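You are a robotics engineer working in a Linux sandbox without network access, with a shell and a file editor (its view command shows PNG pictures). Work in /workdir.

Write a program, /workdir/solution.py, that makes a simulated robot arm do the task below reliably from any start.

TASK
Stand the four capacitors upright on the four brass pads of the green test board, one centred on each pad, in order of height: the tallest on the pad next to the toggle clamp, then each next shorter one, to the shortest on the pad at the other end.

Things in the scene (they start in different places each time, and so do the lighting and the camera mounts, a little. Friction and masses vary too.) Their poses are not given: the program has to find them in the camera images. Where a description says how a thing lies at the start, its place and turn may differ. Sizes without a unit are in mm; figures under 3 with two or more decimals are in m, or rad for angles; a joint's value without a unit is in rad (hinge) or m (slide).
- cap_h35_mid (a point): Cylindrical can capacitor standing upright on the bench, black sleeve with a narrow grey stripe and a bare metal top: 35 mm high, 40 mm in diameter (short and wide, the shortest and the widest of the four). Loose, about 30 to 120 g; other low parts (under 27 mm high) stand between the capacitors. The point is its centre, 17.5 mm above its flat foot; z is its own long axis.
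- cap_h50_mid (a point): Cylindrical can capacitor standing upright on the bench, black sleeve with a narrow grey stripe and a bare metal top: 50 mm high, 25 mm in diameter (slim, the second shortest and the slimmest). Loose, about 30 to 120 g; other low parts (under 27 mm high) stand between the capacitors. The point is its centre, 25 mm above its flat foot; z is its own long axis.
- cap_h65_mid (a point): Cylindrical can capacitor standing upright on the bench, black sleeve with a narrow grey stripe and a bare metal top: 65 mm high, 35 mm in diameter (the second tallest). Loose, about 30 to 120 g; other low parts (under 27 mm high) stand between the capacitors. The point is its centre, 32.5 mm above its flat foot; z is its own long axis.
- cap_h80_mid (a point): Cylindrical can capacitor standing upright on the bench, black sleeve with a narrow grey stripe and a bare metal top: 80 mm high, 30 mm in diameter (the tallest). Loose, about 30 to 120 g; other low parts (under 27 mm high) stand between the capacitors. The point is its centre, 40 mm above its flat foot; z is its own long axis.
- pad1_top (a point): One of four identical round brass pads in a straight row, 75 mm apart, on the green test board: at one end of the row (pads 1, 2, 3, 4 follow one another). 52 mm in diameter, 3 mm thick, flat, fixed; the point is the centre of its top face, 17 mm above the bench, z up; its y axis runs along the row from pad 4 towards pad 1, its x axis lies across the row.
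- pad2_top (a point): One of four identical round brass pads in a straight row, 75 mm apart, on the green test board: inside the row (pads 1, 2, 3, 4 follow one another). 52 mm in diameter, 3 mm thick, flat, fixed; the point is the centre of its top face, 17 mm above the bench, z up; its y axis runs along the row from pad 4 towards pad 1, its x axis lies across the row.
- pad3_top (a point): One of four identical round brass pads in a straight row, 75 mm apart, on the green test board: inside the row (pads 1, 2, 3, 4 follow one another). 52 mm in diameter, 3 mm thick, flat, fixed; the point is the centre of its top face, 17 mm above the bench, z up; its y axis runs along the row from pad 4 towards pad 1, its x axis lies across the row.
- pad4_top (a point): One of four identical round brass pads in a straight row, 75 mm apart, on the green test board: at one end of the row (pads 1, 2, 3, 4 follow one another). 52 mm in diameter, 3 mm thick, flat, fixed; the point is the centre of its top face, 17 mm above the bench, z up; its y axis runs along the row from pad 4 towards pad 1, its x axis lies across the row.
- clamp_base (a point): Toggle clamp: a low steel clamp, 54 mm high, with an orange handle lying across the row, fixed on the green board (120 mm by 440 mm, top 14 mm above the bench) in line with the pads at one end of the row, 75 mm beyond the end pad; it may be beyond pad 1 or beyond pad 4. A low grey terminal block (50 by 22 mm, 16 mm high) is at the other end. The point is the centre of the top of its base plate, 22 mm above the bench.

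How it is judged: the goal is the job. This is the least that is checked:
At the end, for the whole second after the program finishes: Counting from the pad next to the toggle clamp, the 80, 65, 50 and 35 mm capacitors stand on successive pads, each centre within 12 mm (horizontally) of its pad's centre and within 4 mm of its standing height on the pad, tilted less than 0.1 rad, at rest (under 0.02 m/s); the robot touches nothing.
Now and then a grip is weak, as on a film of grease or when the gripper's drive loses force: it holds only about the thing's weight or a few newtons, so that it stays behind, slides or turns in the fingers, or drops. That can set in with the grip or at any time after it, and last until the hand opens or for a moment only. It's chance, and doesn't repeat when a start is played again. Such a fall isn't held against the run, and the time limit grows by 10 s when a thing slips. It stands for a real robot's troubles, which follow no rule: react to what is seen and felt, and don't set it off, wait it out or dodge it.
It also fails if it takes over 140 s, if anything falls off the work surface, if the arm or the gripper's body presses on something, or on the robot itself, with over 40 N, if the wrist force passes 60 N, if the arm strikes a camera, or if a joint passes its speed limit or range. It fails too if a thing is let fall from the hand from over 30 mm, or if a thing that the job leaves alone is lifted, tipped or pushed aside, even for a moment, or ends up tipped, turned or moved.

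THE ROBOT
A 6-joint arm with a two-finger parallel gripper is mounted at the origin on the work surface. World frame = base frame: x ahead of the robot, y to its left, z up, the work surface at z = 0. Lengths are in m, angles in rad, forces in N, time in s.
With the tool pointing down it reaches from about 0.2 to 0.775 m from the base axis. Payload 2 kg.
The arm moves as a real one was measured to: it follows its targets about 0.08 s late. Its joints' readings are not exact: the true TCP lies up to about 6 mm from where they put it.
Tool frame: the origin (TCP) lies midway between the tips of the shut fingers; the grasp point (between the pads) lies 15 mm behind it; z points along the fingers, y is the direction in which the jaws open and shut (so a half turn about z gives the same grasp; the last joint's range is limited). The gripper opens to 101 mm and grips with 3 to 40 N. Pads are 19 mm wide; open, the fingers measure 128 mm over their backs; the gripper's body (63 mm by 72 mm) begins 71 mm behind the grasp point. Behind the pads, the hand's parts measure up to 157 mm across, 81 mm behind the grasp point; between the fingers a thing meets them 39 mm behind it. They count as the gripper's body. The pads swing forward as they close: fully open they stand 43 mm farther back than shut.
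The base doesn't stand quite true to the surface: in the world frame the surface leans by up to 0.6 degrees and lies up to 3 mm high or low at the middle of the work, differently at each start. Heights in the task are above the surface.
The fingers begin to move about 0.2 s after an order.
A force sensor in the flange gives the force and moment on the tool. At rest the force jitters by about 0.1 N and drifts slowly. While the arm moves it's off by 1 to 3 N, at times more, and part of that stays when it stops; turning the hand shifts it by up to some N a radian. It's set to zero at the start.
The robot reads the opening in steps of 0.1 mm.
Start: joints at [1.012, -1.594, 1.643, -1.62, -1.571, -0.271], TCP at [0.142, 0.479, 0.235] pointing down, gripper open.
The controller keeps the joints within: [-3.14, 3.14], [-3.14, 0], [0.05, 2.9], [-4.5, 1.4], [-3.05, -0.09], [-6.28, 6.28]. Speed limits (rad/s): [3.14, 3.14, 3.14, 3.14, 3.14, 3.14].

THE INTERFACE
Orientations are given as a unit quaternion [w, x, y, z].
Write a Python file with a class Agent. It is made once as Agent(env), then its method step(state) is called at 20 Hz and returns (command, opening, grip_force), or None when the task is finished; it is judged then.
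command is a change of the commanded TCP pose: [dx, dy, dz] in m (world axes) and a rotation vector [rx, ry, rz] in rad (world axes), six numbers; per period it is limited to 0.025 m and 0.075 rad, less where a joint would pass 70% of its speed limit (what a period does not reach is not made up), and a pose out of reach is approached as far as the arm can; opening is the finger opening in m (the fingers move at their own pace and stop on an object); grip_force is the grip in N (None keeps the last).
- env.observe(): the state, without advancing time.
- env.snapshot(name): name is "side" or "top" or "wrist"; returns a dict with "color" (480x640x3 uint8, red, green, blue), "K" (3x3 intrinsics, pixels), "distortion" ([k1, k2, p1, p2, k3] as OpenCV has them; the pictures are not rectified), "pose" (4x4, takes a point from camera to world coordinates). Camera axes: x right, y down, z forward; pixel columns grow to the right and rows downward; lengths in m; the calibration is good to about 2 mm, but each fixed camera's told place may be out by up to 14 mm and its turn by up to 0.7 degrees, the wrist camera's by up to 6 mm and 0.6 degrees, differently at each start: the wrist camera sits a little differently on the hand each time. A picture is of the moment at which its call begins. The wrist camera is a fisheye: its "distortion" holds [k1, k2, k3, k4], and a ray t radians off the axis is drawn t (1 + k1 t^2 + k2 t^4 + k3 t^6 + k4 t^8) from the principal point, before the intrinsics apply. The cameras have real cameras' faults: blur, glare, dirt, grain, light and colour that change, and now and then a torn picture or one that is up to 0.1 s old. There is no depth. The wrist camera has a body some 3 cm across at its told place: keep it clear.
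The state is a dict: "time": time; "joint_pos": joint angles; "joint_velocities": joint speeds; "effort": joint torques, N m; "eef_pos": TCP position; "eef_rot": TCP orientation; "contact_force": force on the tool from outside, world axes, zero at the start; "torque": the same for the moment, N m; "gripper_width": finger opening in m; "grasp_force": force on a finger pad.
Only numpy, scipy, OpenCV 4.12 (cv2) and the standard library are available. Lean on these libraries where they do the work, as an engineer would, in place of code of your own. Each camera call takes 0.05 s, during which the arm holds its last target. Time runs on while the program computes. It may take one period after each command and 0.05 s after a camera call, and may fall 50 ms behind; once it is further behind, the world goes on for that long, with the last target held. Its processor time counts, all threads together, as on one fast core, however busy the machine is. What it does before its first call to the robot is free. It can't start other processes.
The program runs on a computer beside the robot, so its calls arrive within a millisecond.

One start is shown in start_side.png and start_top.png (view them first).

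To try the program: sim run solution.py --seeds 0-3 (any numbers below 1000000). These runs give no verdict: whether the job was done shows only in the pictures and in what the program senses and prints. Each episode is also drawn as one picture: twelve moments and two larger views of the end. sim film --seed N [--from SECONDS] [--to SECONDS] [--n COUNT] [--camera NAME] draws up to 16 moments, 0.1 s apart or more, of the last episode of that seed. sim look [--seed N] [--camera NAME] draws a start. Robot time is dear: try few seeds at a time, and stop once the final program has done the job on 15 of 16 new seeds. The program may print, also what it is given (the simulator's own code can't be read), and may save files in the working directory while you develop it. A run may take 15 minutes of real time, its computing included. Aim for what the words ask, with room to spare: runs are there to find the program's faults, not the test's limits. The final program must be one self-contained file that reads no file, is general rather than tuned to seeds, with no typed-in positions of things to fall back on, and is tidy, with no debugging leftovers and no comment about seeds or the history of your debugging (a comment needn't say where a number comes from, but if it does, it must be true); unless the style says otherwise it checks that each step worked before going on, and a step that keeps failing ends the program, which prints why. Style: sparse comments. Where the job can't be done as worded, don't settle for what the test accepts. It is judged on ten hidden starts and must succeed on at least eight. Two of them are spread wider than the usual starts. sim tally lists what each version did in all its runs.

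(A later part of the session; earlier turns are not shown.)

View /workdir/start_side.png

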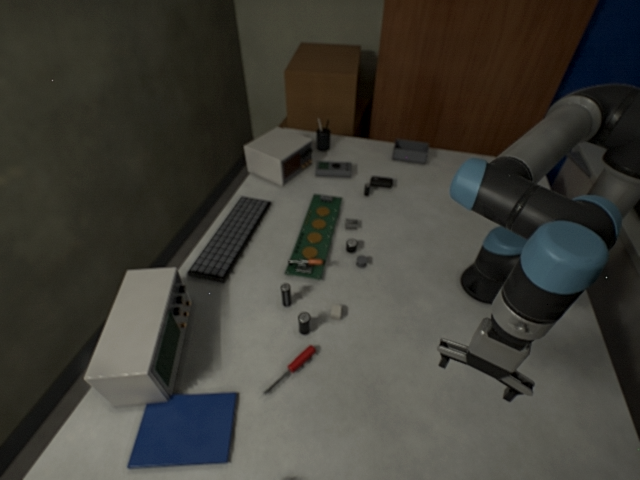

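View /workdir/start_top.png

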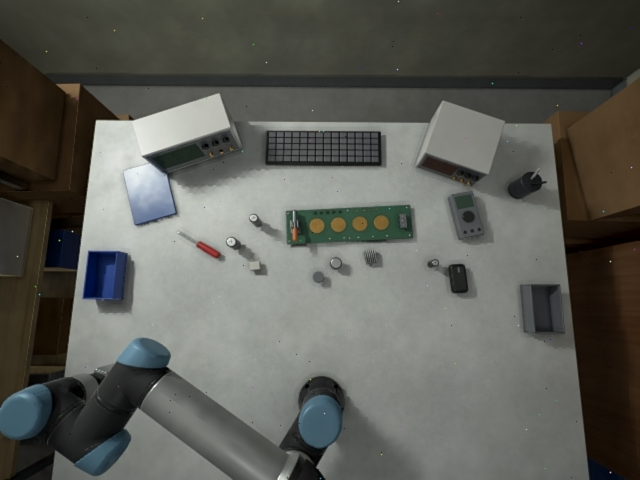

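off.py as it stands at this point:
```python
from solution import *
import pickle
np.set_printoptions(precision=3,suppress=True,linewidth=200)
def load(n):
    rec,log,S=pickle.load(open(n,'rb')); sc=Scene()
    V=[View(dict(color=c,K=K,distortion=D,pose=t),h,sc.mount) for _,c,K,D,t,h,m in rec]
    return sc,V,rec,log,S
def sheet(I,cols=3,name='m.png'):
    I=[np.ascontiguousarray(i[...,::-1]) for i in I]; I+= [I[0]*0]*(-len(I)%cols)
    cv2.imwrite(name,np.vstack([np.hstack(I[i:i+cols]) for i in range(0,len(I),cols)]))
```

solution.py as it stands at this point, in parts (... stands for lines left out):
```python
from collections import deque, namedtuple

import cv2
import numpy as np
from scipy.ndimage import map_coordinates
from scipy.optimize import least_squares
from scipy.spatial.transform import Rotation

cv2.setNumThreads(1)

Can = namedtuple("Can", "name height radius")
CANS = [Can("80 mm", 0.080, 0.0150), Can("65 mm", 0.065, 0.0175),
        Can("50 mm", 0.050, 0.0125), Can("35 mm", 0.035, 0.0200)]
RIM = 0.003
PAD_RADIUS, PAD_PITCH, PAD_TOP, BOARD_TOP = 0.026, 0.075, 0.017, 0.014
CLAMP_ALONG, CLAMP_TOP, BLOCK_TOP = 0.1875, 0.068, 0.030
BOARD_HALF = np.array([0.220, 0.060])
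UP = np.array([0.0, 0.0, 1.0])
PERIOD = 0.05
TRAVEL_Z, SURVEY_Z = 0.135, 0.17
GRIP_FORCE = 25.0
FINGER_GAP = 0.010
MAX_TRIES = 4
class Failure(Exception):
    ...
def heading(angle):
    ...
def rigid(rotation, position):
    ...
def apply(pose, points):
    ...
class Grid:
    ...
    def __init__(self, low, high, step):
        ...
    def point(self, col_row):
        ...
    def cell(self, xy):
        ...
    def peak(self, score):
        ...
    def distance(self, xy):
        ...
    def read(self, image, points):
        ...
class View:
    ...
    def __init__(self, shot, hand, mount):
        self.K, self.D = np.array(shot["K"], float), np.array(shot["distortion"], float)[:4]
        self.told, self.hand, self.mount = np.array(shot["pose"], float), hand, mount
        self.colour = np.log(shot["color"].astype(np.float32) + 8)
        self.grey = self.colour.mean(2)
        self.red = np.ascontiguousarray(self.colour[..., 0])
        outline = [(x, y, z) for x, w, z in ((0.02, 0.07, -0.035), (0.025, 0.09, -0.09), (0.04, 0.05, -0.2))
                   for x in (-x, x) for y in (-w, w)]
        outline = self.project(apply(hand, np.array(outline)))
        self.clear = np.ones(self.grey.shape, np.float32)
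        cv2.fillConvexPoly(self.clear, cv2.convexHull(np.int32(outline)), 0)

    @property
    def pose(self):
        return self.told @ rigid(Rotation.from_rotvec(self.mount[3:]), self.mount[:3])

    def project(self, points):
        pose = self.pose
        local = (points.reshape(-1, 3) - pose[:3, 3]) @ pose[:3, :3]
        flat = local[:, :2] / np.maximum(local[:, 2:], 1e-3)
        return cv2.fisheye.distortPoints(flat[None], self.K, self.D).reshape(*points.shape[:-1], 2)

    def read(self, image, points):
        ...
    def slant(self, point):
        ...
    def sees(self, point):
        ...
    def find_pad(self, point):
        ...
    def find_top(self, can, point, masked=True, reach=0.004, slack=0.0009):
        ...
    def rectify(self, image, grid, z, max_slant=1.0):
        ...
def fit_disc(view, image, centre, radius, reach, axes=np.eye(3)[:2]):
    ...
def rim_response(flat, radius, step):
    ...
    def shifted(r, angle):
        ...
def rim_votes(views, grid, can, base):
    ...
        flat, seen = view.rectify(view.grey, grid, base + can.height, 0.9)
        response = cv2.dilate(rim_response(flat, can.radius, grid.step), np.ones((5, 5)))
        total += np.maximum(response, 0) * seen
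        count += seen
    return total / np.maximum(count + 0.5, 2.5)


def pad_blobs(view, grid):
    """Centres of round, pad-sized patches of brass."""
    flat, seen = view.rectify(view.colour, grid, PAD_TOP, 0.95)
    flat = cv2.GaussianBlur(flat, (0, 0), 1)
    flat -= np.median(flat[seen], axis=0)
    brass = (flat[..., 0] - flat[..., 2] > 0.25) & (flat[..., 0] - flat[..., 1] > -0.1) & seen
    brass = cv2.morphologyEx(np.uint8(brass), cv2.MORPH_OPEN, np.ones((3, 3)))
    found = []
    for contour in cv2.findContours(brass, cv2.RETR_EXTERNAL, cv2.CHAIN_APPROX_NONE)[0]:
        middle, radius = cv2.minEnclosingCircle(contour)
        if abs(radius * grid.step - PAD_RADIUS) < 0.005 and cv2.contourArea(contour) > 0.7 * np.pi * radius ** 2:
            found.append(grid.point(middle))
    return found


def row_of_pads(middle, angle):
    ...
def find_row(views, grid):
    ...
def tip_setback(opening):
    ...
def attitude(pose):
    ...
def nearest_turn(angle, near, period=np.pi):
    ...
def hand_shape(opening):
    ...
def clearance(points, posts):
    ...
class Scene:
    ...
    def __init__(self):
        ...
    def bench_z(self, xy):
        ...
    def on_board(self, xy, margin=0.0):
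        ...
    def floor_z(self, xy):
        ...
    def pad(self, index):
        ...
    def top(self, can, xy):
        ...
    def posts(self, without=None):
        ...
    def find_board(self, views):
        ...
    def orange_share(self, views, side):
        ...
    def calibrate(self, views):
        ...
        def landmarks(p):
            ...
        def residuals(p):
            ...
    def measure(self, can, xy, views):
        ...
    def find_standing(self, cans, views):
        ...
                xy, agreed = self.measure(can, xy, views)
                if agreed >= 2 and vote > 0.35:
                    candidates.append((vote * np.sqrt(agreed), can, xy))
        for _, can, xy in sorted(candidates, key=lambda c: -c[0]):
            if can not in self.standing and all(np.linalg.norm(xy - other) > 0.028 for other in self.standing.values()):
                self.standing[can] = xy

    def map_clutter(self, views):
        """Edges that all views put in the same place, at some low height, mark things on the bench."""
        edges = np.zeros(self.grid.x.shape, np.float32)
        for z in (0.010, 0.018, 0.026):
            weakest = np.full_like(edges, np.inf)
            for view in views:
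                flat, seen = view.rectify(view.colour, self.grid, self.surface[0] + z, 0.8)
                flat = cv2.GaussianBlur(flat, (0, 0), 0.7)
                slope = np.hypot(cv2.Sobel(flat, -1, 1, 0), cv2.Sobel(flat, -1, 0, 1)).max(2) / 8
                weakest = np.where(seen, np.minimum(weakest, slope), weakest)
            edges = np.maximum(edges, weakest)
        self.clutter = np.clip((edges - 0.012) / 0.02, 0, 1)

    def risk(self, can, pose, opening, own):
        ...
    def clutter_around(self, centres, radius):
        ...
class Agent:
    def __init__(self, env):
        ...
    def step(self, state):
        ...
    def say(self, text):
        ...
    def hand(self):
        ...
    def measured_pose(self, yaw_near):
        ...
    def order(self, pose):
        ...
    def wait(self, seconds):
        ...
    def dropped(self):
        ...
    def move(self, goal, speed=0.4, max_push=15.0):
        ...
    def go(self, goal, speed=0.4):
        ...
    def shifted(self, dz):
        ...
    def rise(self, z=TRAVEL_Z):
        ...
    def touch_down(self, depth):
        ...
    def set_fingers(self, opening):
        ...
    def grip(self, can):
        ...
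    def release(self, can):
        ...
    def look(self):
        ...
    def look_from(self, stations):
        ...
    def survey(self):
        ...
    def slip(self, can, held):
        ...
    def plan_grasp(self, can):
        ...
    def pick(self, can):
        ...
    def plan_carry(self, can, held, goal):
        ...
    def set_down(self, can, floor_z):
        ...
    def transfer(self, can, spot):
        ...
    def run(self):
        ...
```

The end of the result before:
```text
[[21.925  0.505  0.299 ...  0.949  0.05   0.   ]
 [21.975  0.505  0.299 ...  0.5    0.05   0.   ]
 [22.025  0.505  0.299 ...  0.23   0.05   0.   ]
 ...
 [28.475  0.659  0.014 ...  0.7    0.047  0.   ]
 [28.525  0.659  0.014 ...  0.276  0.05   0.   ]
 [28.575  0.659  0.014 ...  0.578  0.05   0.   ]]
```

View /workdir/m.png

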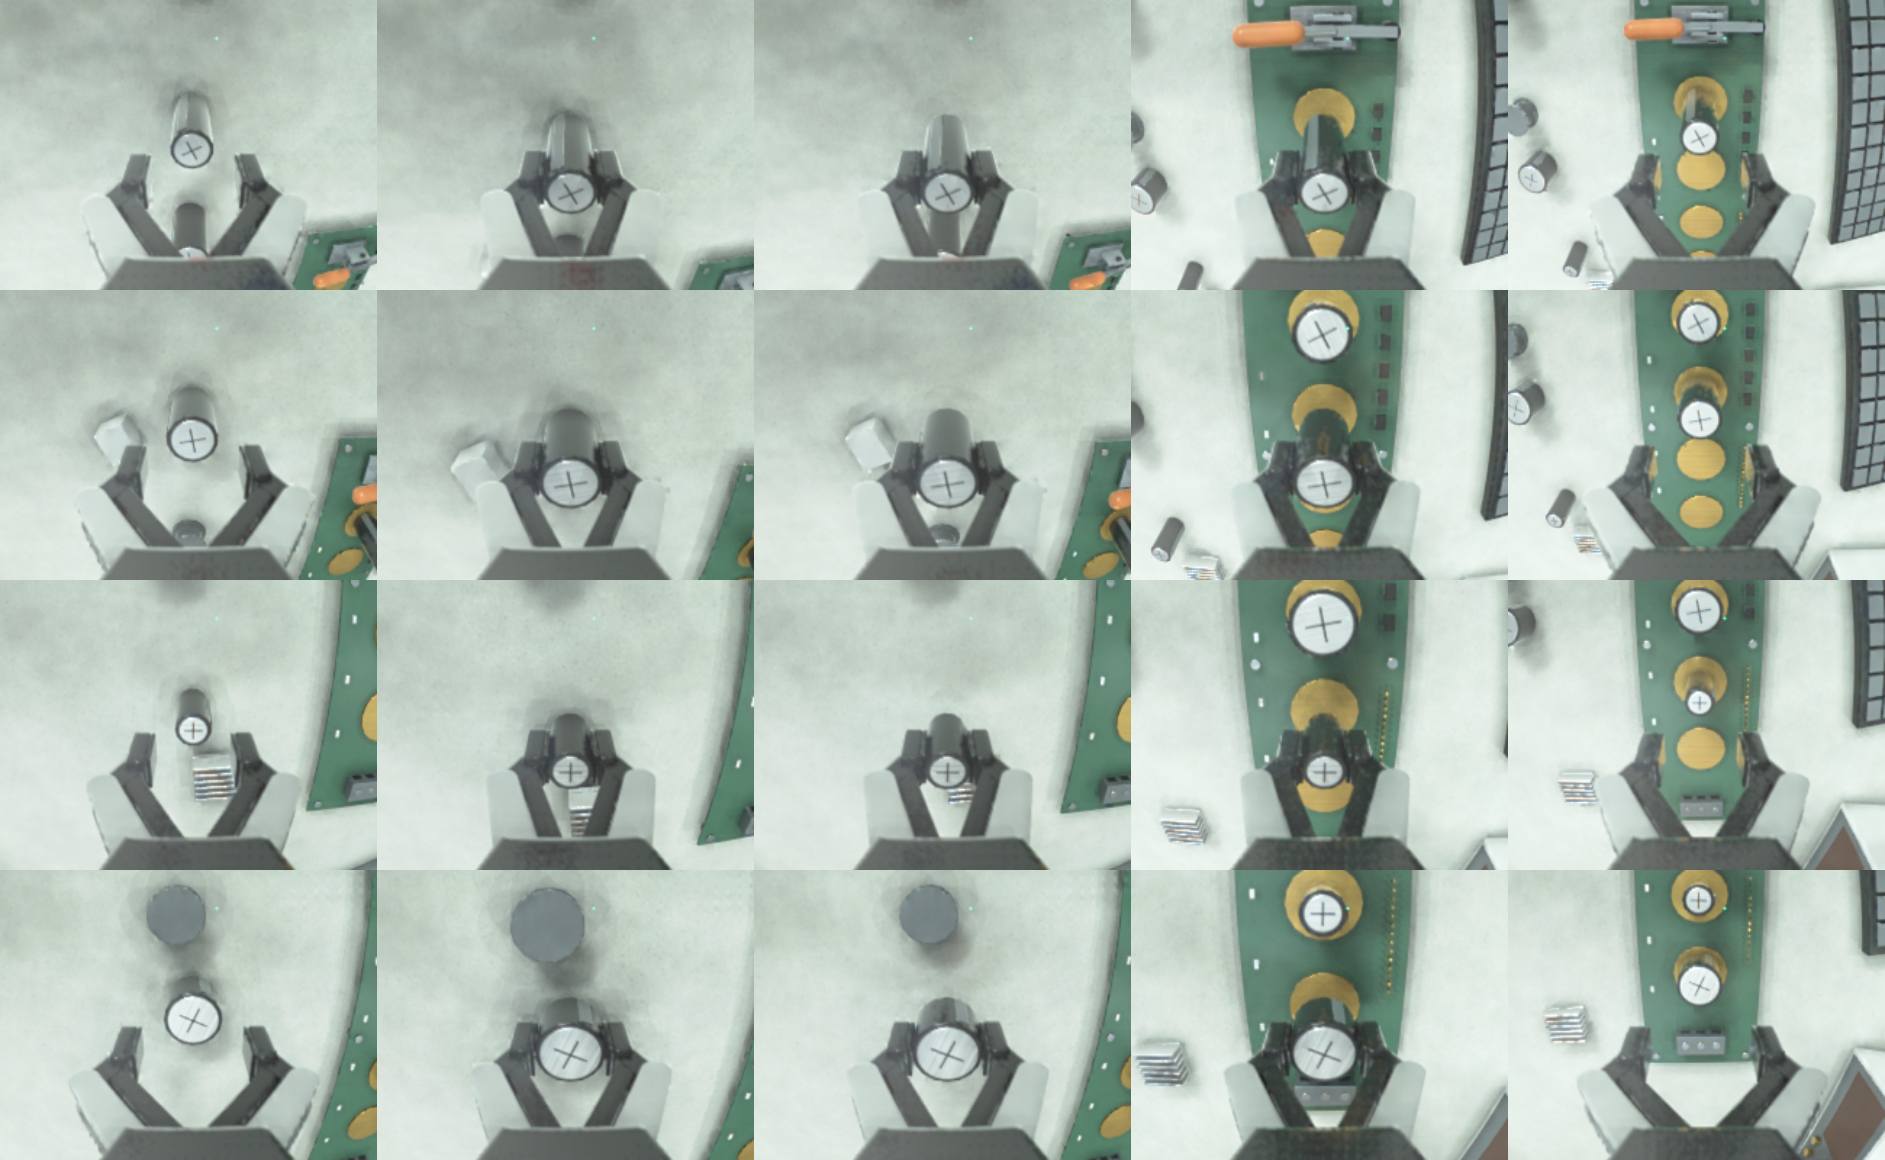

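```bash
cd /workdir; python3 -c "
from off import *
np.set_printoptions(threshold=100000,precision=4)
sc,V,rec,log,S=load('data/run_643_-97.pk')
print(log[(log[:,0]>22.3)&(log[:,0]<23.3)][:,[0,3,4,5,6,7,8]])
print(log[(log[:,0]>27.4)&(log[:,0]<28.4)][:,[0,3,4,5,6,7,8]])
print(log[(log[:,0]>37.6)&(log[:,0]<38.4)][:,[0,3,4,5,6,7,8]])
"
cat > exp1.py <<'E'

Base2=Agent
class Agent(Base2):
    def run(s):
        sc=s.scene; s.target=s.measured_pose(0.)
        yield from s.survey()
        # fingertip height against opening
        for w in (0.0,0.03,0.05,0.07):
            s.opening=w
            yield from s.go(np.array([.3,0.1,.03,0,0])); yield from s.set_fingers(w)
            z=sc.bench_z(s.target)-tip_setback(w)
            yield from s.move(s.shifted(z+.007-s.target[2]),.06,6)
            f=yield from s.touch_down(.014); print('tips',w,f,(s.target[2]-z)*1000)
        for i,c in enumerate(CANS):
            held=yield from s.pick(c)
            if held is None: continue
            yield from s.move(s.shifted(.05 if i!=1 else .11),.12)
            xy=[sc.pad(0)[:2]-[.13,0],sc.pad(2)[:2],np.array([.33,-.1]),np.array([.33,.1])][i]
            yield from s.go(np.array([*xy,c.height*.5+.035,[1.5,1.5,0.5,-.5][i],[.7,.7,-.7,.9][i]]))
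            yield from s.release(c); del sc.standing[c]
            yield from s.rise()
            yield from s.go(np.array([*s.target[:4],0]))
        s.opening=.1
        s.rec=s.rec[:9]
        yield from s.look_from([(.36,-.2,0),(.36,0,0),(.36,.2,0),(.45,.1,1.57),(.45,-.1,1.57),(.55,-.1,1.57),(.55,.1,-1.57),(.38,.1,-1.57),(.38,-.1,-1.57)])
E
cat solution.py tail.py exp1.py > dev.py; sim run dev.py --seeds 2-3 | grep -v DBG
```

```text
[[22.325   0.0502 -1.2212  0.4312  0.1929  0.05    0.    ]
 [22.375   0.0502 -0.9133  0.5269  0.2353  0.05    0.    ]
 [22.425   0.0502 -0.7847  0.5385  0.2927  0.0449  0.    ]
 [22.475   0.0502 -0.6536  0.483   0.0398  0.0386  0.    ]
 [22.525   0.0502 -1.1602  0.4428 -0.0668  0.0322  0.    ]
 [22.575   0.0504 -1.4469  0.6287  1.4515  0.0291 22.291 ]
 [22.625   0.0504 -1.1488  0.0145  2.0444  0.0291 22.3228]
 [22.675   0.0504 -1.3919 -0.2423  1.8612  0.0291 22.323 ]
 [22.875   0.0503 -1.1098  0.8031 -0.4862  0.0294 13.2146]
 [22.925   0.0507 -0.968   0.5641 -1.1542  0.0294 13.0708]
 [22.975   0.0521 -1.2509  0.3342 -1.7005  0.0294 13.0228]
 [23.025   0.0549 -1.5645  0.21   -1.9206  0.0294 13.0096]
 [23.075   0.0588 -1.2332 -0.3904 -1.2964  0.0294 13.0065]
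 [23.125   0.0637 -1.5491  0.4628 -1.0914  0.0294 13.0054]
 [23.175   0.0691 -2.1452  0.7366 -2.0019  0.0294 13.0057]
 [23.225   0.0747 -1.9325  0.9215 -0.9921  0.0294 13.0061]
 [23.275   0.0802 -1.3288  0.4562 -1.6038  0.0294 13.0067]]
[[27.425   0.0691 -0.776   0.6379 -0.5131  0.0294 13.0071]
 [27.475   0.0686 -1.3718  0.7899 -0.3999  0.0294 13.0073]
 [27.525   0.0681 -0.9271  0.5931 -0.425   0.0294 13.0072]
 [27.575   0.0676 -1.1325  0.6835 -0.3304  0.0294 13.0071]
 [27.625   0.0671 -1.0888  0.3796 -0.2836  0.0294 13.0072]
 [27.675   0.0666 -1.2969  0.6735 -0.7418  0.0294 13.0072]
 [27.725   0.0661 -1.389   0.422  -0.7032  0.0294 13.0071]
 [27.775   0.0656 -1.8007  0.4098  1.3151  0.0294 12.61  ]
 [27.825   0.0652 -1.95    0.3225  1.426   0.0294 12.61  ]
 [27.875   0.0648 -1.9072  0.3416  1.537   0.0294 12.6102]
 [27.925   0.0642 -2.0138  0.2484  1.4981  0.0294 12.6101]
 [27.975   0.0637 -2.3401  0.4375  1.2278  0.0294 12.6101]
 [28.025   0.0633 -1.6525  0.3941  1.4321  0.0294 12.61  ]
 [28.075   0.0628 -1.777   0.3711  2.0686  0.0294 12.6102]
 [28.125   0.0623 -1.1834  0.7419  0.9912  0.0294 12.6329]
 [28.175   0.0624 -1.3701  0.2872 -0.4961  0.0294 12.4565]
 [28.225   0.0626 -1.3774  0.3171 -0.4548  0.0294 12.4572]
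 [28.275   0.0627 -1.3546  0.2825 -0.6822  0.0294 12.4574]
 [28.325   0.0627 -1.2246  0.0656 -0.547   0.0294 12.4571]
 [28.375   0.0627 -1.0879  0.1987  0.6378  0.0345  0.    ]]
[[37.625   0.0532 -1.3138 -0.6981 -0.5067  0.0342 22.9759]
 [37.675   0.0526 -1.2511 -0.3884 -0.1454  0.0342 22.976 ]
 [37.725   0.0521 -1.1564 -0.4122 -0.2212  0.0342 22.9762]
 [37.775   0.0517 -1.352  -0.2772 -0.1109  0.0342 22.9759]
 [37.825   0.0512 -1.1317  0.116  -0.6535  0.0342 22.9756]
 [37.875   0.0506 -1.19   -0.0212 -0.2121  0.0342 22.9758]
 [37.925   0.0501 -1.051  -0.1998 -0.3312  0.0342 22.9762]
 [37.975   0.0499 -2.5171  0.5068  7.4945  0.0342 23.6219]
 [38.025   0.0499 -3.0739  0.8525  8.5554  0.0342 23.698 ]
 [38.075   0.05   -1.1986  0.4041  1.231   0.0342 23.0589]
 [38.125   0.0501 -1.0643 -0.3135  1.0997  0.0342 23.0416]
 [38.175   0.0501 -0.847  -0.2261  0.9729  0.0342 23.0651]
 [38.225   0.05   -1.1823 -0.0193  1.3004  0.0342 23.0686]
 [38.275   0.05   -1.1217  0.0462  0.1513  0.0392  0.    ]
 [38.325   0.0499 -0.8728  0.2542  0.5289  0.0456  0.    ]
 [38.375   0.0499 -0.9299 -0.0507  0.1349  0.0519  0.    ]]
seed 2: ran (25.39 s, 3.19 s of it while the program computed)
  peaks (forces smoothed over 0.04 s; joint_speed as a share of its limit): {'wrist_N': 33.18, 'joint_speed': 0.49}
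  printed:
    tips 0.0 True 1.3115560881664006
    Stopped: the hand met something in free space
    data/run_632_83.pk
seed 3: ran (25.49 s, 3.14 s of it while the program computed)
  peaks (forces smoothed over 0.04 s; joint_speed as a share of its limit): {'wrist_N': 43.08, 'joint_speed': 0.48}
  printed:
    tips 0.0 True -0.56285366050645
    Stopped: the hand met something in free space
    data/run_632_13.pk
seed 2 drawn, picture: /workdir/pics/film_10_2.png
seed 3 drawn, picture: /workdir/pics/film_10_3.png
2 run
```

```bash
cd /workdir; python3 - <<'E'
s=open('exp1.py').read()
s=s.replace("for w in (0.0,0.03,0.05,0.07):","for w in ((0.03,0.06) if sc.middle[1]>.05 else ()):")
s=s.replace("z+.007-","z+.005-")
s=s.replace("f=yield from s.touch_down(.014); print('tips',w,f,(s.target[2]-z)*1000)","""yield from s.wait(.3); f0=s.state['contact_force'][2]
            for k in range(50):
                yield s.order(s.shifted(-.0002))
                if s.state['contact_force'][2]-f0>2.5: break
            print('tips',w,(s.state['eef_pos'][2]-z)*1000); yield from s.rise(.04); yield from s.wait(.3)""")
open('exp1.py','w').write(s)
E
cat solution.py tail.py exp1.py > dev.py; sim run dev.py --seeds 2-3 | grep -v DBG
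```

```text
seed 2: ran (82.54 s, 3.14 s of it while the program computed)
  peaks (forces smoothed over 0.04 s; joint_speed as a share of its limit): {'wrist_N': 12.83, 'joint_speed': 0.58}
  printed:
    tips 0.03 1.3806646475567905
    tips 0.06 1.3379804567474132
    data/run_632_83.pk
seed 3: ran (72.55 s, 3.15 s of it while the program computed)
  peaks (forces smoothed over 0.04 s; joint_speed as a share of its limit): {'wrist_N': 6.63, 'joint_speed': 0.58}
  printed:
    data/run_632_13.pk
seed 2 drawn, picture: /workdir/pics/film_12_2.png
seed 3 drawn, picture: /workdir/pics/film_12_3.png
2 run
```

```bash
cd /workdir; cp data/run_632_83.pk data/ly0.pk; cp data/run_632_13.pk data/ly1.pk; python3 -c "
from off import *
I=[]
for n in (0,1):
  sc,V,rec,log,S=load(f'data/ly{n}.pk'); I+=[cv2.resize(rec[i][1][0:300,130:530],None,fx=1.6,fy=1.6,interpolation=cv2.INTER_CUBIC) for i in (10,11,12,13,15,16)]
sheet(I)
"
```

View /workdir/m.png

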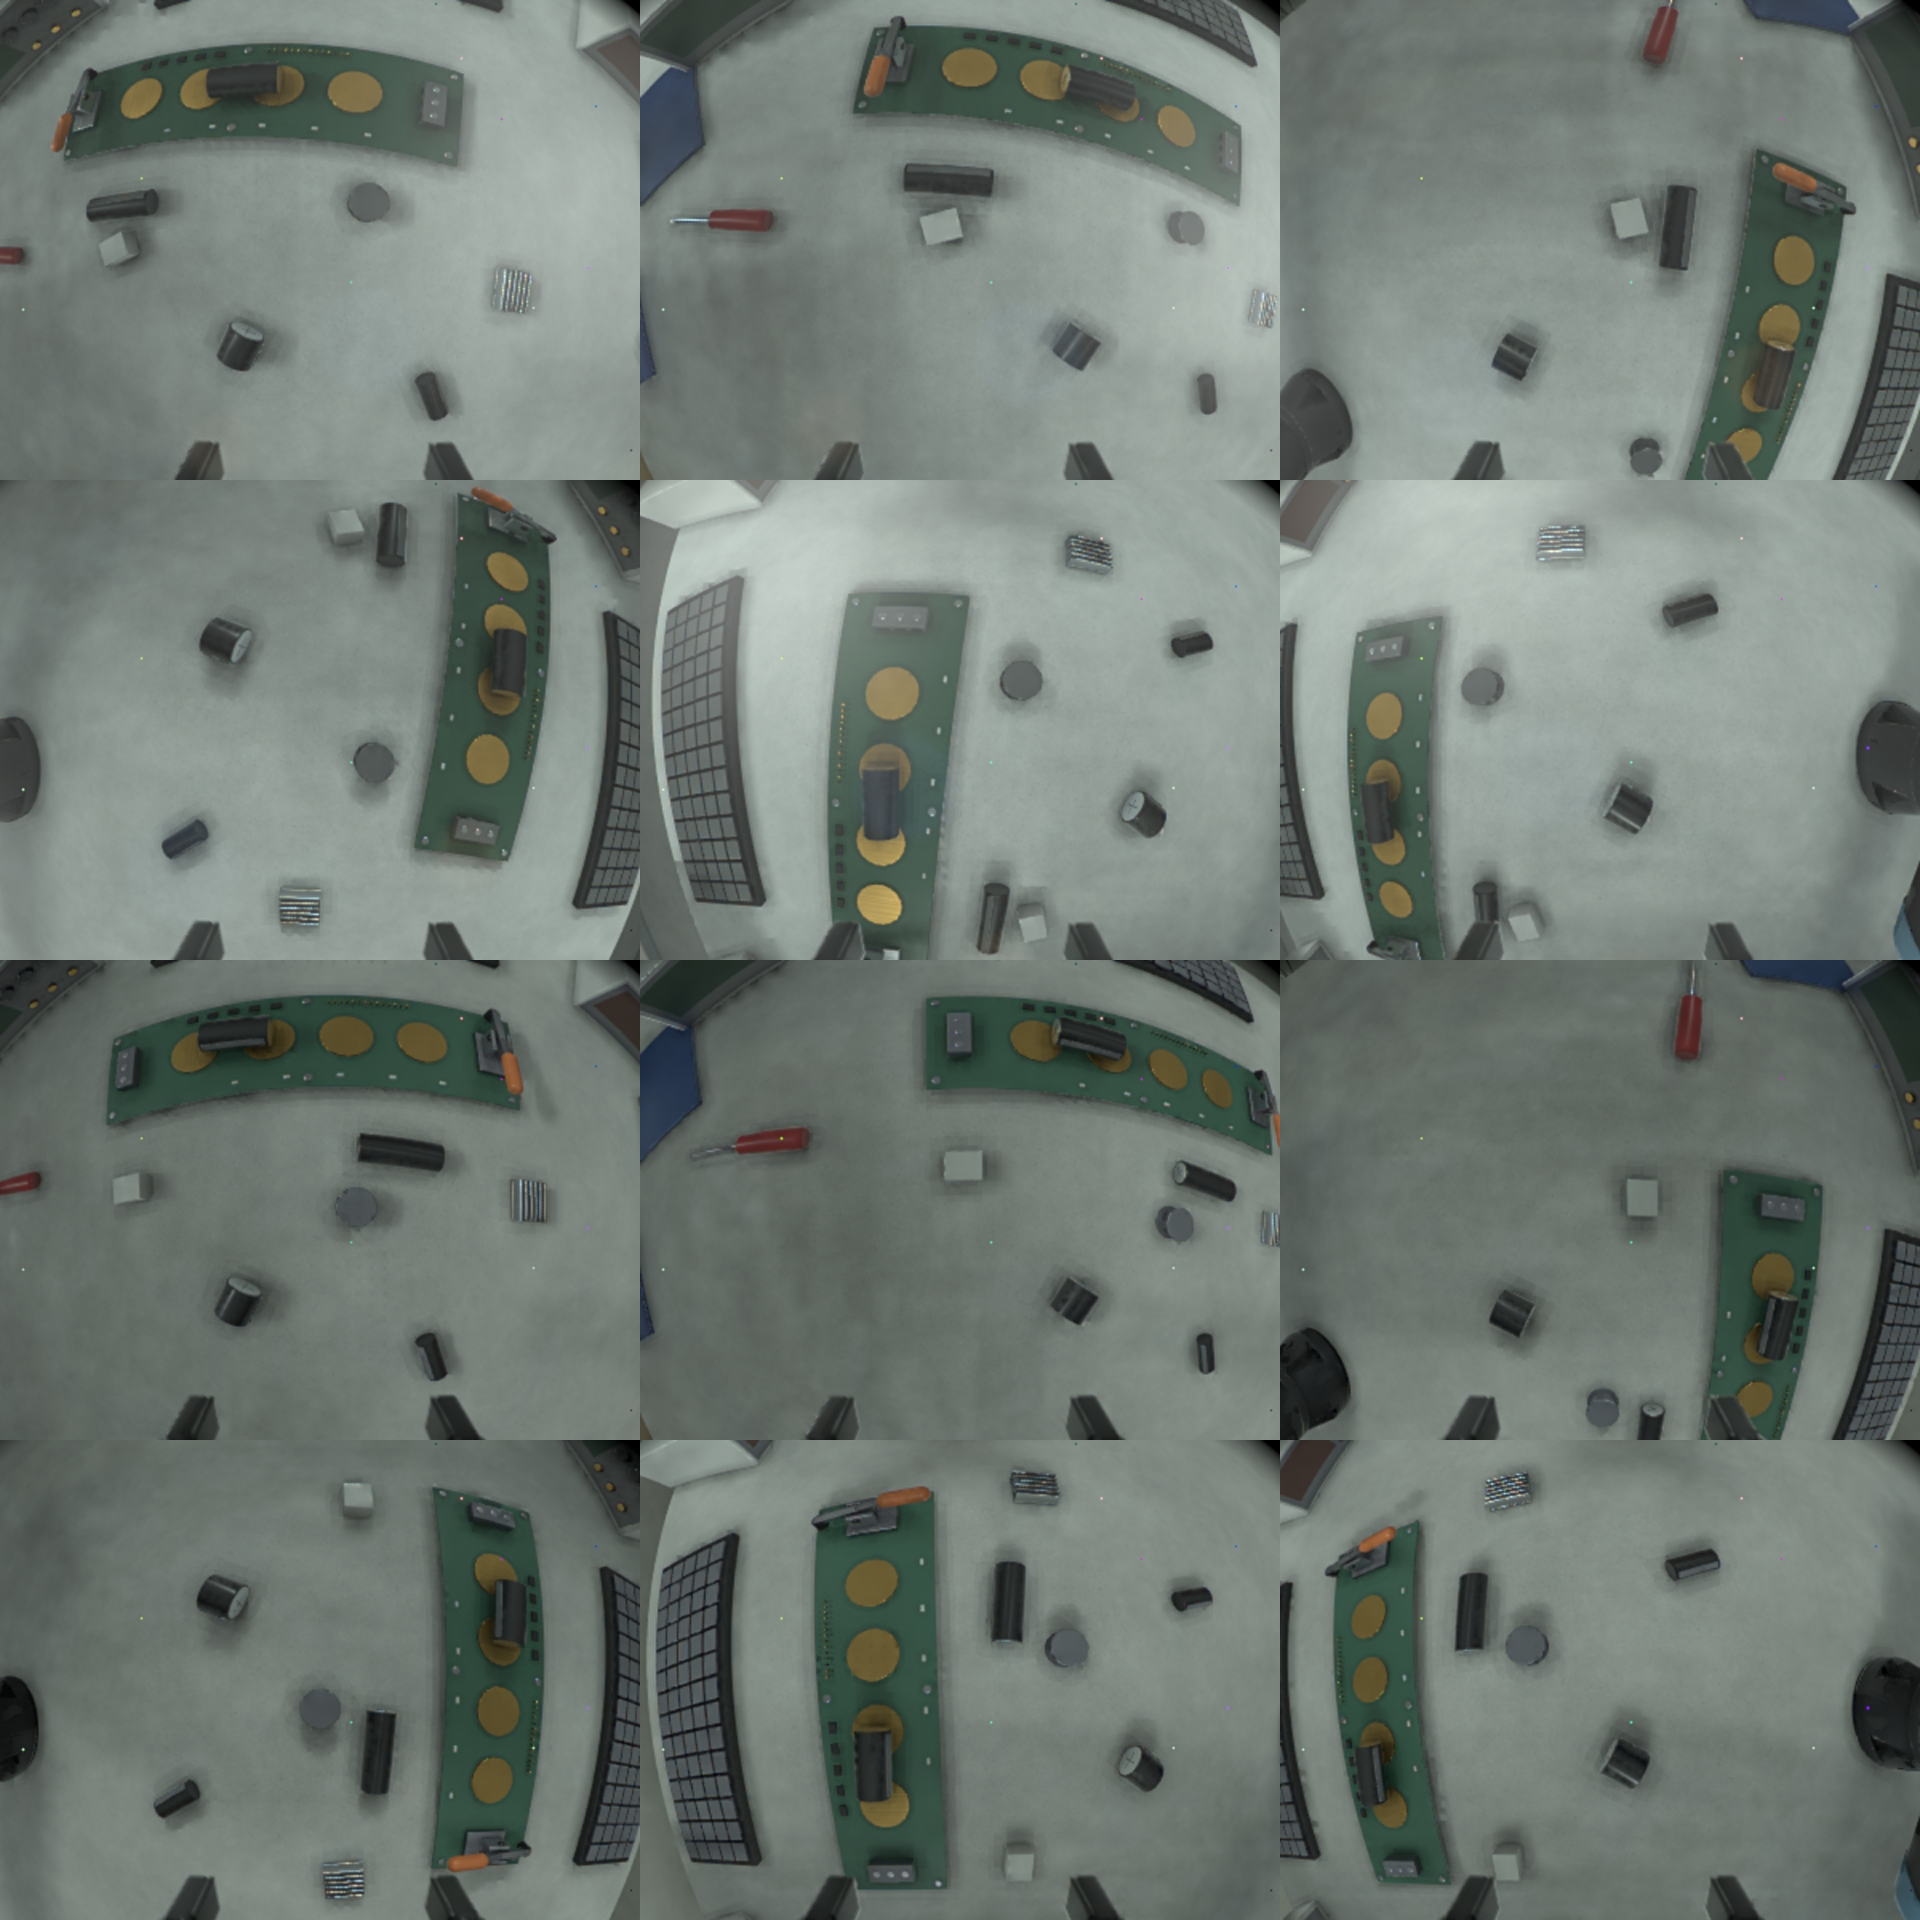

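```bash
cd /workdir; python3 - <<'E'
s=open('solution.py').read()
s=s.replace("from scipy.optimize import least_squares","from scipy.optimize import least_squares, minimize")
s=s.replace('''        self.red = np.ascontiguousarray(self.colour[..., 0])
''','''        self.red, self.green = cv2.split(self.colour)[:2]
''')
s=s.replace('''def pad_blobs(''','''def bar_votes(views, grid, can, base, angles):
    """For each direction, how much each cell looks like the middle of a dark can lying at height `base`."""
    total, count = np.zeros(grid.x.shape, np.float32), np.zeros(grid.x.shape, np.float32)
    for view in views:
        flat, seen = view.rectify(view.green, grid, base + can.radius, 0.8)
        total += (flat - np.median(view.green[100:260, 200:460])) * seen
        count += seen
    mean = total / np.maximum(count, 1)
    span = grid.step * np.arange(-28, 29)
    votes = []
    for angle in angles:
        along = np.cos(angle) * span + np.sin(angle) * span[:, None]
        across = np.cos(angle) * span[:, None] - np.sin(angle) * span
        within, between = np.abs(along) < can.height / 2 - 0.002, np.abs(across) < can.radius - 0.002
        zones = [within & between]
        for side in (-1, 1):
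            zones += [within & (np.abs(side * across - can.radius - 0.006) < 0.004),
                      between & (np.abs(side * along - can.height / 2 - 0.008) < 0.004)]
        inside, *around = (cv2.filter2D(mean, -1, np.float32(zone / zone.sum())) for zone in zones)
        contrast = np.minimum(np.array(around) - inside, 0.6)
        votes.append((contrast.mean(0) + contrast.min(0)) * (count > 0))
    return np.array(votes)


class Lying(namedtuple("Lying", "x y z angle slope")):
    """A fallen can: its centre and the direction of its axis."""

    @property
    def centre(self):
        return np.array(self[:3])

    @property
    def axis(self):
        return np.cos(self.slope) * heading(self.angle) + np.sin(self.slope) * UP

    def reversed(self):
        return self._replace(angle=self.angle + np.pi, slope=-self.slope)


def outline_contrast(views, can, lying, gap):
    """How well a dark cylinder at `lying` fills its outline in the views, from -1 to 1."""
    centre, axis, scores = lying.centre, lying.axis, []
    turn, lengths = np.linspace(0.3, np.pi - 0.3, 9)[:, None], np.linspace(-0.9, 0.9, 12)[:, None]
    for view in views:
        sight = view.pose[:3, 3] - centre
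        aside = np.cross(axis, sight)
        aside /= np.linalg.norm(aside)
        front = np.cross(aside, axis)
        outlines = []
        for grow in (gap, -gap):
            radius, half = can.radius + grow, can.height / 2 + grow
            for side in (-1, 1):
                bulge = -front if side * axis @ sight > half else front
                outlines += [centre + lengths * half * axis + side * radius * aside,
                             centre + side * half * axis + radius * (np.cos(turn) * aside + np.sin(turn) * bulge)]
        outside, inside = view.read(view.green, np.vstack(outlines)).reshape(2, -1)
        scores.append(np.tanh((outside - inside) / 0.3).mean())
    return np.mean(scores)


def fit_lying(views, can, lying, free=(0, 1, 2, 3, 4)):
    """Refine the `free` fields of a fallen can's pose; gives the pose and its outline contrast."""
    scale = np.diag([0.003, 0.003, 0.003, 0.1, 0.1])[list(free)]
    for gap in (0.003, 0.0012):
        start = np.array(lying)
        fit = minimize(lambda p: -outline_contrast(views, can, Lying(*(start + p @ scale)), gap), np.zeros(len(free)),
                       method="Nelder-Mead", options=dict(initial_simplex=np.eye(len(free) + 1, len(free), -1),
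                                                          xatol=0.1, fatol=0.003, maxfev=120))
        lying = Lying(*(start + fit.x @ scale))
    return lying, -fit.fun


def end_brightness(views, can, lying):
    """Brightness of the end face the axis points to, in the view that faces it best."""
    face = lying.centre + can.height / 2 * lying.axis
    view = max(views, key=lambda v: lying.axis @ (v.pose[:3, 3] - face) / np.linalg.norm(v.pose[:3, 3] - face))
    aside = heading(lying.angle + np.pi / 2)
    spots = np.array([a * aside + b * np.cross(lying.axis, aside) for a in (-1, 0, 1) for b in (-1, -0.3, 0.3, 1)])
    return np.median(view.read(view.grey, face + 0.4 * can.radius * spots)) - np.median(view.grey[100:260, 200:460])


def pad_blobs(''')
s=s.replace('''    def map_clutter(''','''    def find_lying(self, can, views):
        """The best dark outline of the can's size that was not there in the first views."""
        grid, angles = self.grid, np.radians(np.arange(0, 180, 15))
        votes = bar_votes(views, grid, can, self.surface[0] + BOARD_TOP / 2, angles)
        best_votes = votes.max(0)
        best, found = 0.4, None
        for _ in range(5):
            xy, _ = grid.peak(best_votes)
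            best_votes[grid.distance(xy) < 0.03] = -1
            col, row = np.rint(grid.cell(xy)).astype(int)
            lying = Lying(*xy, self.floor_z(xy) + can.radius, angles[votes[:, row, col].argmax()], 0.0)
            now, before = ([v for v in group if v.sees(lying.centre)] for group in (views, self.first_views))
            if now:
                lying, contrast = fit_lying(now[:4], can, lying, (0, 1, 3))
                b = max(0.0, outline_contrast(before, can, lying, 0.0012)) if before else 0.0
                print("DBG cand", can.name, np.round(lying, 3), round(contrast, 2), round(b, 2), len(now))
                contrast -= b
                if contrast > best:
                    best, found = contrast, lying
        return found

    def map_clutter(''')
open('solution.py','w').write(s)
E
cat > t2.py <<'E'
from off import *
import time
for n in (0,1):
    sc,V,rec,log,S=load(f'data/ly{n}.pk'); sc.find_board(V[:9]); sc.find_standing(CANS,V[:9]); sc.calibrate(V[:9]); sc.first_views=V[:9]
    sc.standing={}; sc.find_standing(CANS,V[9:]); print(sc.standing)
    for c in CANS:
        t=time.process_time(); l=sc.find_lying(c,V[9:]); print(time.process_time()-t)
        if l:
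            W=[v for v in V[9:] if v.sees(l.centre)]
            l,k=fit_lying(W,c,l); print(np.array(l),k,l.z-sc.floor_z(l.centre)-c.radius,end_brightness(W,c,l),end_brightness(W,c,l.reversed()),time.process_time()-t)
E
OMP_NUM_THREADS=1 python3 t2.py
```

```text
{}
DBG cand 80 mm [ 0.297 -0.119  0.014  0.668  0.   ] 0.21 0.01 8
DBG cand 80 mm [0.519 0.214 0.016 1.464 0.   ] 0.68 0.0 5
DBG cand 80 mm [0.348 0.066 0.015 1.629 0.   ] 0.27 0.0 8
DBG cand 80 mm [0.513 0.443 0.018 1.311 0.   ] 0.47 0.47 2
DBG cand 80 mm [ 0.816 -0.17   0.015  1.602  0.   ] 0.35 0.25 2
0.8662189960000006
[ 0.52   0.215  0.013  1.467 -0.018] 0.6862220168113708 -0.0029293315662675228 -0.8080859 -0.85968447 0.9739549690000002
DBG cand 65 mm [ 0.31  -0.119  0.016  0.473  0.   ] 0.29 0.0 8
DBG cand 65 mm [0.359 0.091 0.018 1.059 0.   ] 0.24 0.0 8
DBG cand 65 mm [0.797 0.088 0.019 1.56  0.   ] 0.23 0.21 4
DBG cand 65 mm [0.798 0.166 0.019 1.624 0.   ] 0.23 0.26 3
DBG cand 65 mm [0.799 0.15  0.019 1.575 0.   ] 0.26 0.27 3
0.9096737399999997
DBG cand 50 mm [ 0.297 -0.119  0.011  0.472  0.   ] 0.72 0.0 8
DBG cand 50 mm [0.346 0.083 0.013 1.822 0.   ] 0.33 0.0 8
DBG cand 50 mm [0.519 0.199 0.014 1.451 0.   ] 0.55 0.0 5
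DBG cand 50 mm [ 0.814 -0.188  0.012  1.642  0.   ] 0.38 0.32 2
DBG cand 50 mm [ 0.812 -0.128  0.012  1.574  0.   ] 0.32 0.3 3
0.8478243920000006
[ 0.297 -0.119  0.011  0.466  0.039] 0.7427201271057129 -0.0007607101263301629 -0.85429335 -0.9360876 0.9910071720000007
DBG cand 35 mm [0.357 0.086 0.02  2.637 0.   ] 0.53 0.0 8
DBG cand 35 mm [0.813 0.179 0.022 0.48  0.   ] 0.3 0.24 3
DBG cand 35 mm [ 0.301 -0.116  0.019  0.97   0.   ] 0.32 0.0 8
DBG cand 35 mm [0.811 0.089 0.021 0.851 0.   ] 0.16 0.16 4
DBG cand 35 mm [0.792 0.109 0.021 1.523 0.   ] 0.19 0.21 3
0.8655282959999999
[0.357 0.086 0.017 2.672 0.03 ] 0.5506652593612671 -0.003602729995671943 -0.6914635 -0.19879055 1.0424373820000001
{}
DBG cand 80 mm [ 0.374 -0.509  0.013  0.317  0.   ] 0.16 0.12 1
DBG cand 80 mm [ 0.505 -0.075  0.015  1.513  0.   ] 0.8 0.0 8
DBG cand 80 mm [ 0.304 -0.109  0.013  0.513  0.   ] 0.3 0.0 8
DBG cand 80 mm [0.536 0.395 0.016 1.438 0.   ] 0.54 0.52 2
DBG cand 80 mm [ 0.814 -0.17   0.018  1.707  0.   ] 0.4 0.26 2
0.8397582569999997
[ 0.506 -0.075  0.014  1.498 -0.088] 0.7918754816055298 -0.001444658218096223 -0.12618065 -0.7722964 1.0186596150000007
DBG cand 65 mm [ 0.304 -0.121  0.015  0.374  0.   ] 0.29 0.0 8
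DBG cand 65 mm [ 0.39  -0.502  0.016  0.012  0.   ] 0.12 0.06 1
DBG cand 65 mm [ 0.508 -0.071  0.018  1.518  0.   ] 0.46 0.0 8
DBG cand 65 mm [ 0.797 -0.169  0.021  1.543  0.   ] 0.37 0.33 2
DBG cand 65 mm [0.369 0.079 0.016 2.605 0.   ] 0.42 0.01 8
0.8449700400000015
[ 0.508 -0.072  0.005  1.549  0.112] 0.47804832458496094 -0.013040164430911747 -0.039809227 -0.9927554 1.0572345830000014
DBG cand 50 mm [ 0.29  -0.121  0.01   0.432  0.   ] 0.77 0.0 8
DBG cand 50 mm [ 0.388 -0.506  0.011  0.261  0.   ] 0.21 0.13 1
DBG cand 50 mm [0.346 0.083 0.011 1.806 0.   ] 0.38 0.01 8
DBG cand 50 mm [ 0.504 -0.089  0.013  1.51   0.   ] 0.72 0.01 8
DBG cand 50 mm [ 0.506 -0.06   0.013  1.517  0.   ] 0.66 0.01 8
0.8660670269999997
[ 0.29  -0.121  0.01   0.434  0.01 ] 0.762459397315979 -0.0001342915544415759 -1.0355825 -1.0784991 0.9976555779999998
DBG cand 35 mm [ 0.357  0.086  0.019 -0.532  0.   ] 0.55 0.0 8
DBG cand 35 mm [ 0.811 -0.161  0.023  0.825  0.   ] 0.21 0.15 2
DBG cand 35 mm [ 0.802 -0.061  0.023  0.845  0.   ] 0.16 0.11 3
DBG cand 35 mm [ 0.405 -0.51   0.019  0.831  0.   ] 0.22 0.17 1
DBG cand 35 mm [ 0.793 -0.118  0.023  1.529  0.   ] 0.29 0.29 2
0.7835510920000015
[ 0.359  0.084  0.017 -0.473  0.15 ] 0.6105235815048218 -0.0017804600387161355 -0.14809275 -0.8203478 0.9815897539999998
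```

```bash
cd /workdir; python3 - <<'E'
s=open('solution.py').read()
s=s.replace('''        self.red, self.green = cv2.split(self.colour)[:2]
''','''        self.red = np.ascontiguousarray(self.colour[..., 0])
        self.bench = np.median(self.colour[40:260:3, 160:500:3], axis=(0, 1))
''')
s=s.replace("from collections import deque, namedtuple\n","from collections import Counter, deque, namedtuple\nfrom functools import cached_property\n")
s=s.replace('''    def project(self''','''    @cached_property
    def tone(self):
        """Low where the picture is dark and colourless, like a can's sleeve."""
        balanced = cv2.GaussianBlur(self.colour, (0, 0), 0.7) - self.bench
        return self.grey - self.bench.mean() + 1.3 * np.ptp(balanced, axis=2)

    def project(self''')
s=s.replace('''view.rectify(view.green, grid, base + can.radius, 0.8)
        total += (flat - np.median(view.green[100:260, 200:460])) * seen''','''view.rectify(view.tone, grid, base + can.radius, 0.8)
        total += flat * seen''')
s=s.replace("view.read(view.green,","view.read(view.tone,")
s=s.replace("np.median(view.grey[100:260, 200:460])","view.bench.mean()")
s=s.replace('''        votes = bar_votes(views, grid, can, self.surface[0] + BOARD_TOP / 2, angles)
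''','''        votes, old = (bar_votes(group, grid, can, self.surface[0] + BOARD_TOP / 2, angles)
                      for group in (views, self.first_views))
        votes -= np.maximum(old, 0)
''')
s=s.replace("for _ in range(5):\n            xy, _ = grid.peak(best","for _ in range(4):\n            xy, _ = grid.peak(best")
open('solution.py','w').write(s)
E
OMP_NUM_THREADS=1 python3 t2.py
```

```text
{}
DBG cand 80 mm [ 0.315 -0.114  0.014  0.43   0.   ] 0.3 0.0 8
DBG cand 80 mm [0.519 0.214 0.016 1.461 0.   ] 0.63 0.0 5
DBG cand 80 mm [0.348 0.066 0.015 1.626 0.   ] 0.26 0.0 8
DBG cand 80 mm [0.347 0.102 0.015 1.629 0.   ] 0.2 0.0 8
1.9364902199999996
[ 0.52   0.215  0.013  1.468 -0.013] 0.6514099836349487 -0.003738400213151768 -0.75067616 -0.82453537 2.0248140980000002
DBG cand 65 mm [ 0.31  -0.119  0.016  0.471  0.   ] 0.27 0.0 8
DBG cand 65 mm [0.356 0.087 0.018 1.045 0.   ] 0.24 0.0 8
DBG cand 65 mm [0.511 0.218 0.019 1.306 0.   ] 0.24 0.0 5
DBG cand 65 mm [0.509 0.195 0.019 1.678 0.   ] 0.22 0.01 5
1.4754135650000002
DBG cand 50 mm [ 0.297 -0.119  0.011  0.472  0.   ] 0.68 0.0 8
DBG cand 50 mm [0.346 0.083 0.013 1.814 0.   ] 0.33 0.0 8
DBG cand 50 mm [0.518 0.199 0.014 1.449 0.   ] 0.55 0.0 5
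DBG cand 50 mm [0.522 0.23  0.014 1.462 0.   ] 0.57 0.0 5
1.4489544540000008
[ 0.297 -0.119  0.01   0.47   0.046] 0.7058160305023193 -0.0009795180979601421 -0.7960515 -0.93116856 1.6304341139999998
DBG cand 35 mm [0.357 0.086 0.02  2.634 0.   ] 0.49 0.0 8
DBG cand 35 mm [ 0.301 -0.115  0.019  0.961  0.   ] 0.3 0.0 8
DBG cand 35 mm [0.515 0.187 0.021 2.81  0.   ] 0.21 0.0 5
DBG cand 35 mm [0.518 0.232 0.021 0.339 0.   ] 0.25 0.0 5
1.5492511019999995
[0.357 0.086 0.016 2.674 0.016] 0.5183570384979248 -0.004068529906355978 -0.6364527 -0.13591528 1.7004950680000004
{}
DBG cand 80 mm [ 0.505 -0.074  0.015  1.514  0.   ] 0.77 0.0 8
DBG cand 80 mm [ 0.377 -0.511  0.013  0.226  0.   ] 0.15 0.14 1
DBG cand 80 mm [ 0.307 -0.109  0.013  0.486  0.   ] 0.3 0.0 8
DBG cand 80 mm [0.348 0.084 0.014 1.564 0.   ] 0.22 0.0 8
1.8897011830000014
[ 0.506 -0.075  0.013  1.502 -0.088] 0.7594010829925537 -0.0019239766935350028 -0.0981555 -0.7614217 2.0664518089999984
DBG cand 65 mm [ 0.304 -0.118  0.015  0.441  0.   ] 0.26 0.0 8
DBG cand 65 mm [ 0.399 -0.525  0.016  0.212  0.   ] 0.3 0.22 1
DBG cand 65 mm [ 0.508 -0.071  0.018  1.519  0.   ] 0.46 0.0 8
DBG cand 65 mm [0.35  0.087 0.016 1.444 0.   ] 0.23 0.0 8
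1.4648447769999997
[ 0.508 -0.071  0.005  1.499 -0.003] 0.4680138826370239 -0.012986586607491076 -0.07586241 -1.0670917 1.7100657559999988
DBG cand 50 mm [ 0.29  -0.121  0.01   0.434  0.   ] 0.73 0.0 8
DBG cand 50 mm [ 0.388 -0.506  0.011  0.269  0.   ] 0.21 0.13 1
DBG cand 50 mm [0.346 0.083 0.011 1.797 0.   ] 0.37 0.01 8
DBG cand 50 mm [ 0.505 -0.089  0.013  1.509  0.   ] 0.71 0.01 8
1.4551574790000004
[ 0.29  -0.121  0.009  0.437  0.015] 0.7130630016326904 -0.0008911767580505863 -1.0420055 -1.0882246 1.5951327960000015
DBG cand 35 mm [0.353 0.084 0.019 1.073 0.   ] 0.37 0.0 8
DBG cand 35 mm [ 0.411 -0.518  0.019  2.989  0.   ] 0.29 0.24 1
DBG cand 35 mm [ 0.3   -0.124  0.018  1.567  0.   ] 0.34 0.0 8
DBG cand 35 mm [ 0.507 -0.058  0.02   1.044  0.   ] 0.3 0.0 8
1.4158805890000004
```

```bash
cd /workdir; cat > t3.py <<'E'
from off import *
I=[]
for n in (0,1):
    sc,V,rec,log,S=load(f'data/ly{n}.pk'); sc.find_board(V[:9]); g=sc.grid; c=CANS[1]
    T=[v.rectify(v.tone,g,.03,.8) for v in V[9:]]
    m=sum(a*b for a,b in T)/np.maximum(sum(b*1 for a,b in T),1)
    an=np.radians(np.arange(0,180,15))
    a=bar_votes(V[9:],g,c,.007,an); b=bar_votes(V[:9],g,c,.007,an)
    I.append(np.hstack([m*100+128,a.max(0)*200,b.max(0)*200,cv2.resize(V[10].tone,(g.size[0]*2,g.size[1]))*100+128]))
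cv2.imwrite('m.png',np.uint8(np.clip(np.vstack(I),0,255)))
E
python3 t3.py
```

View /workdir/m.png

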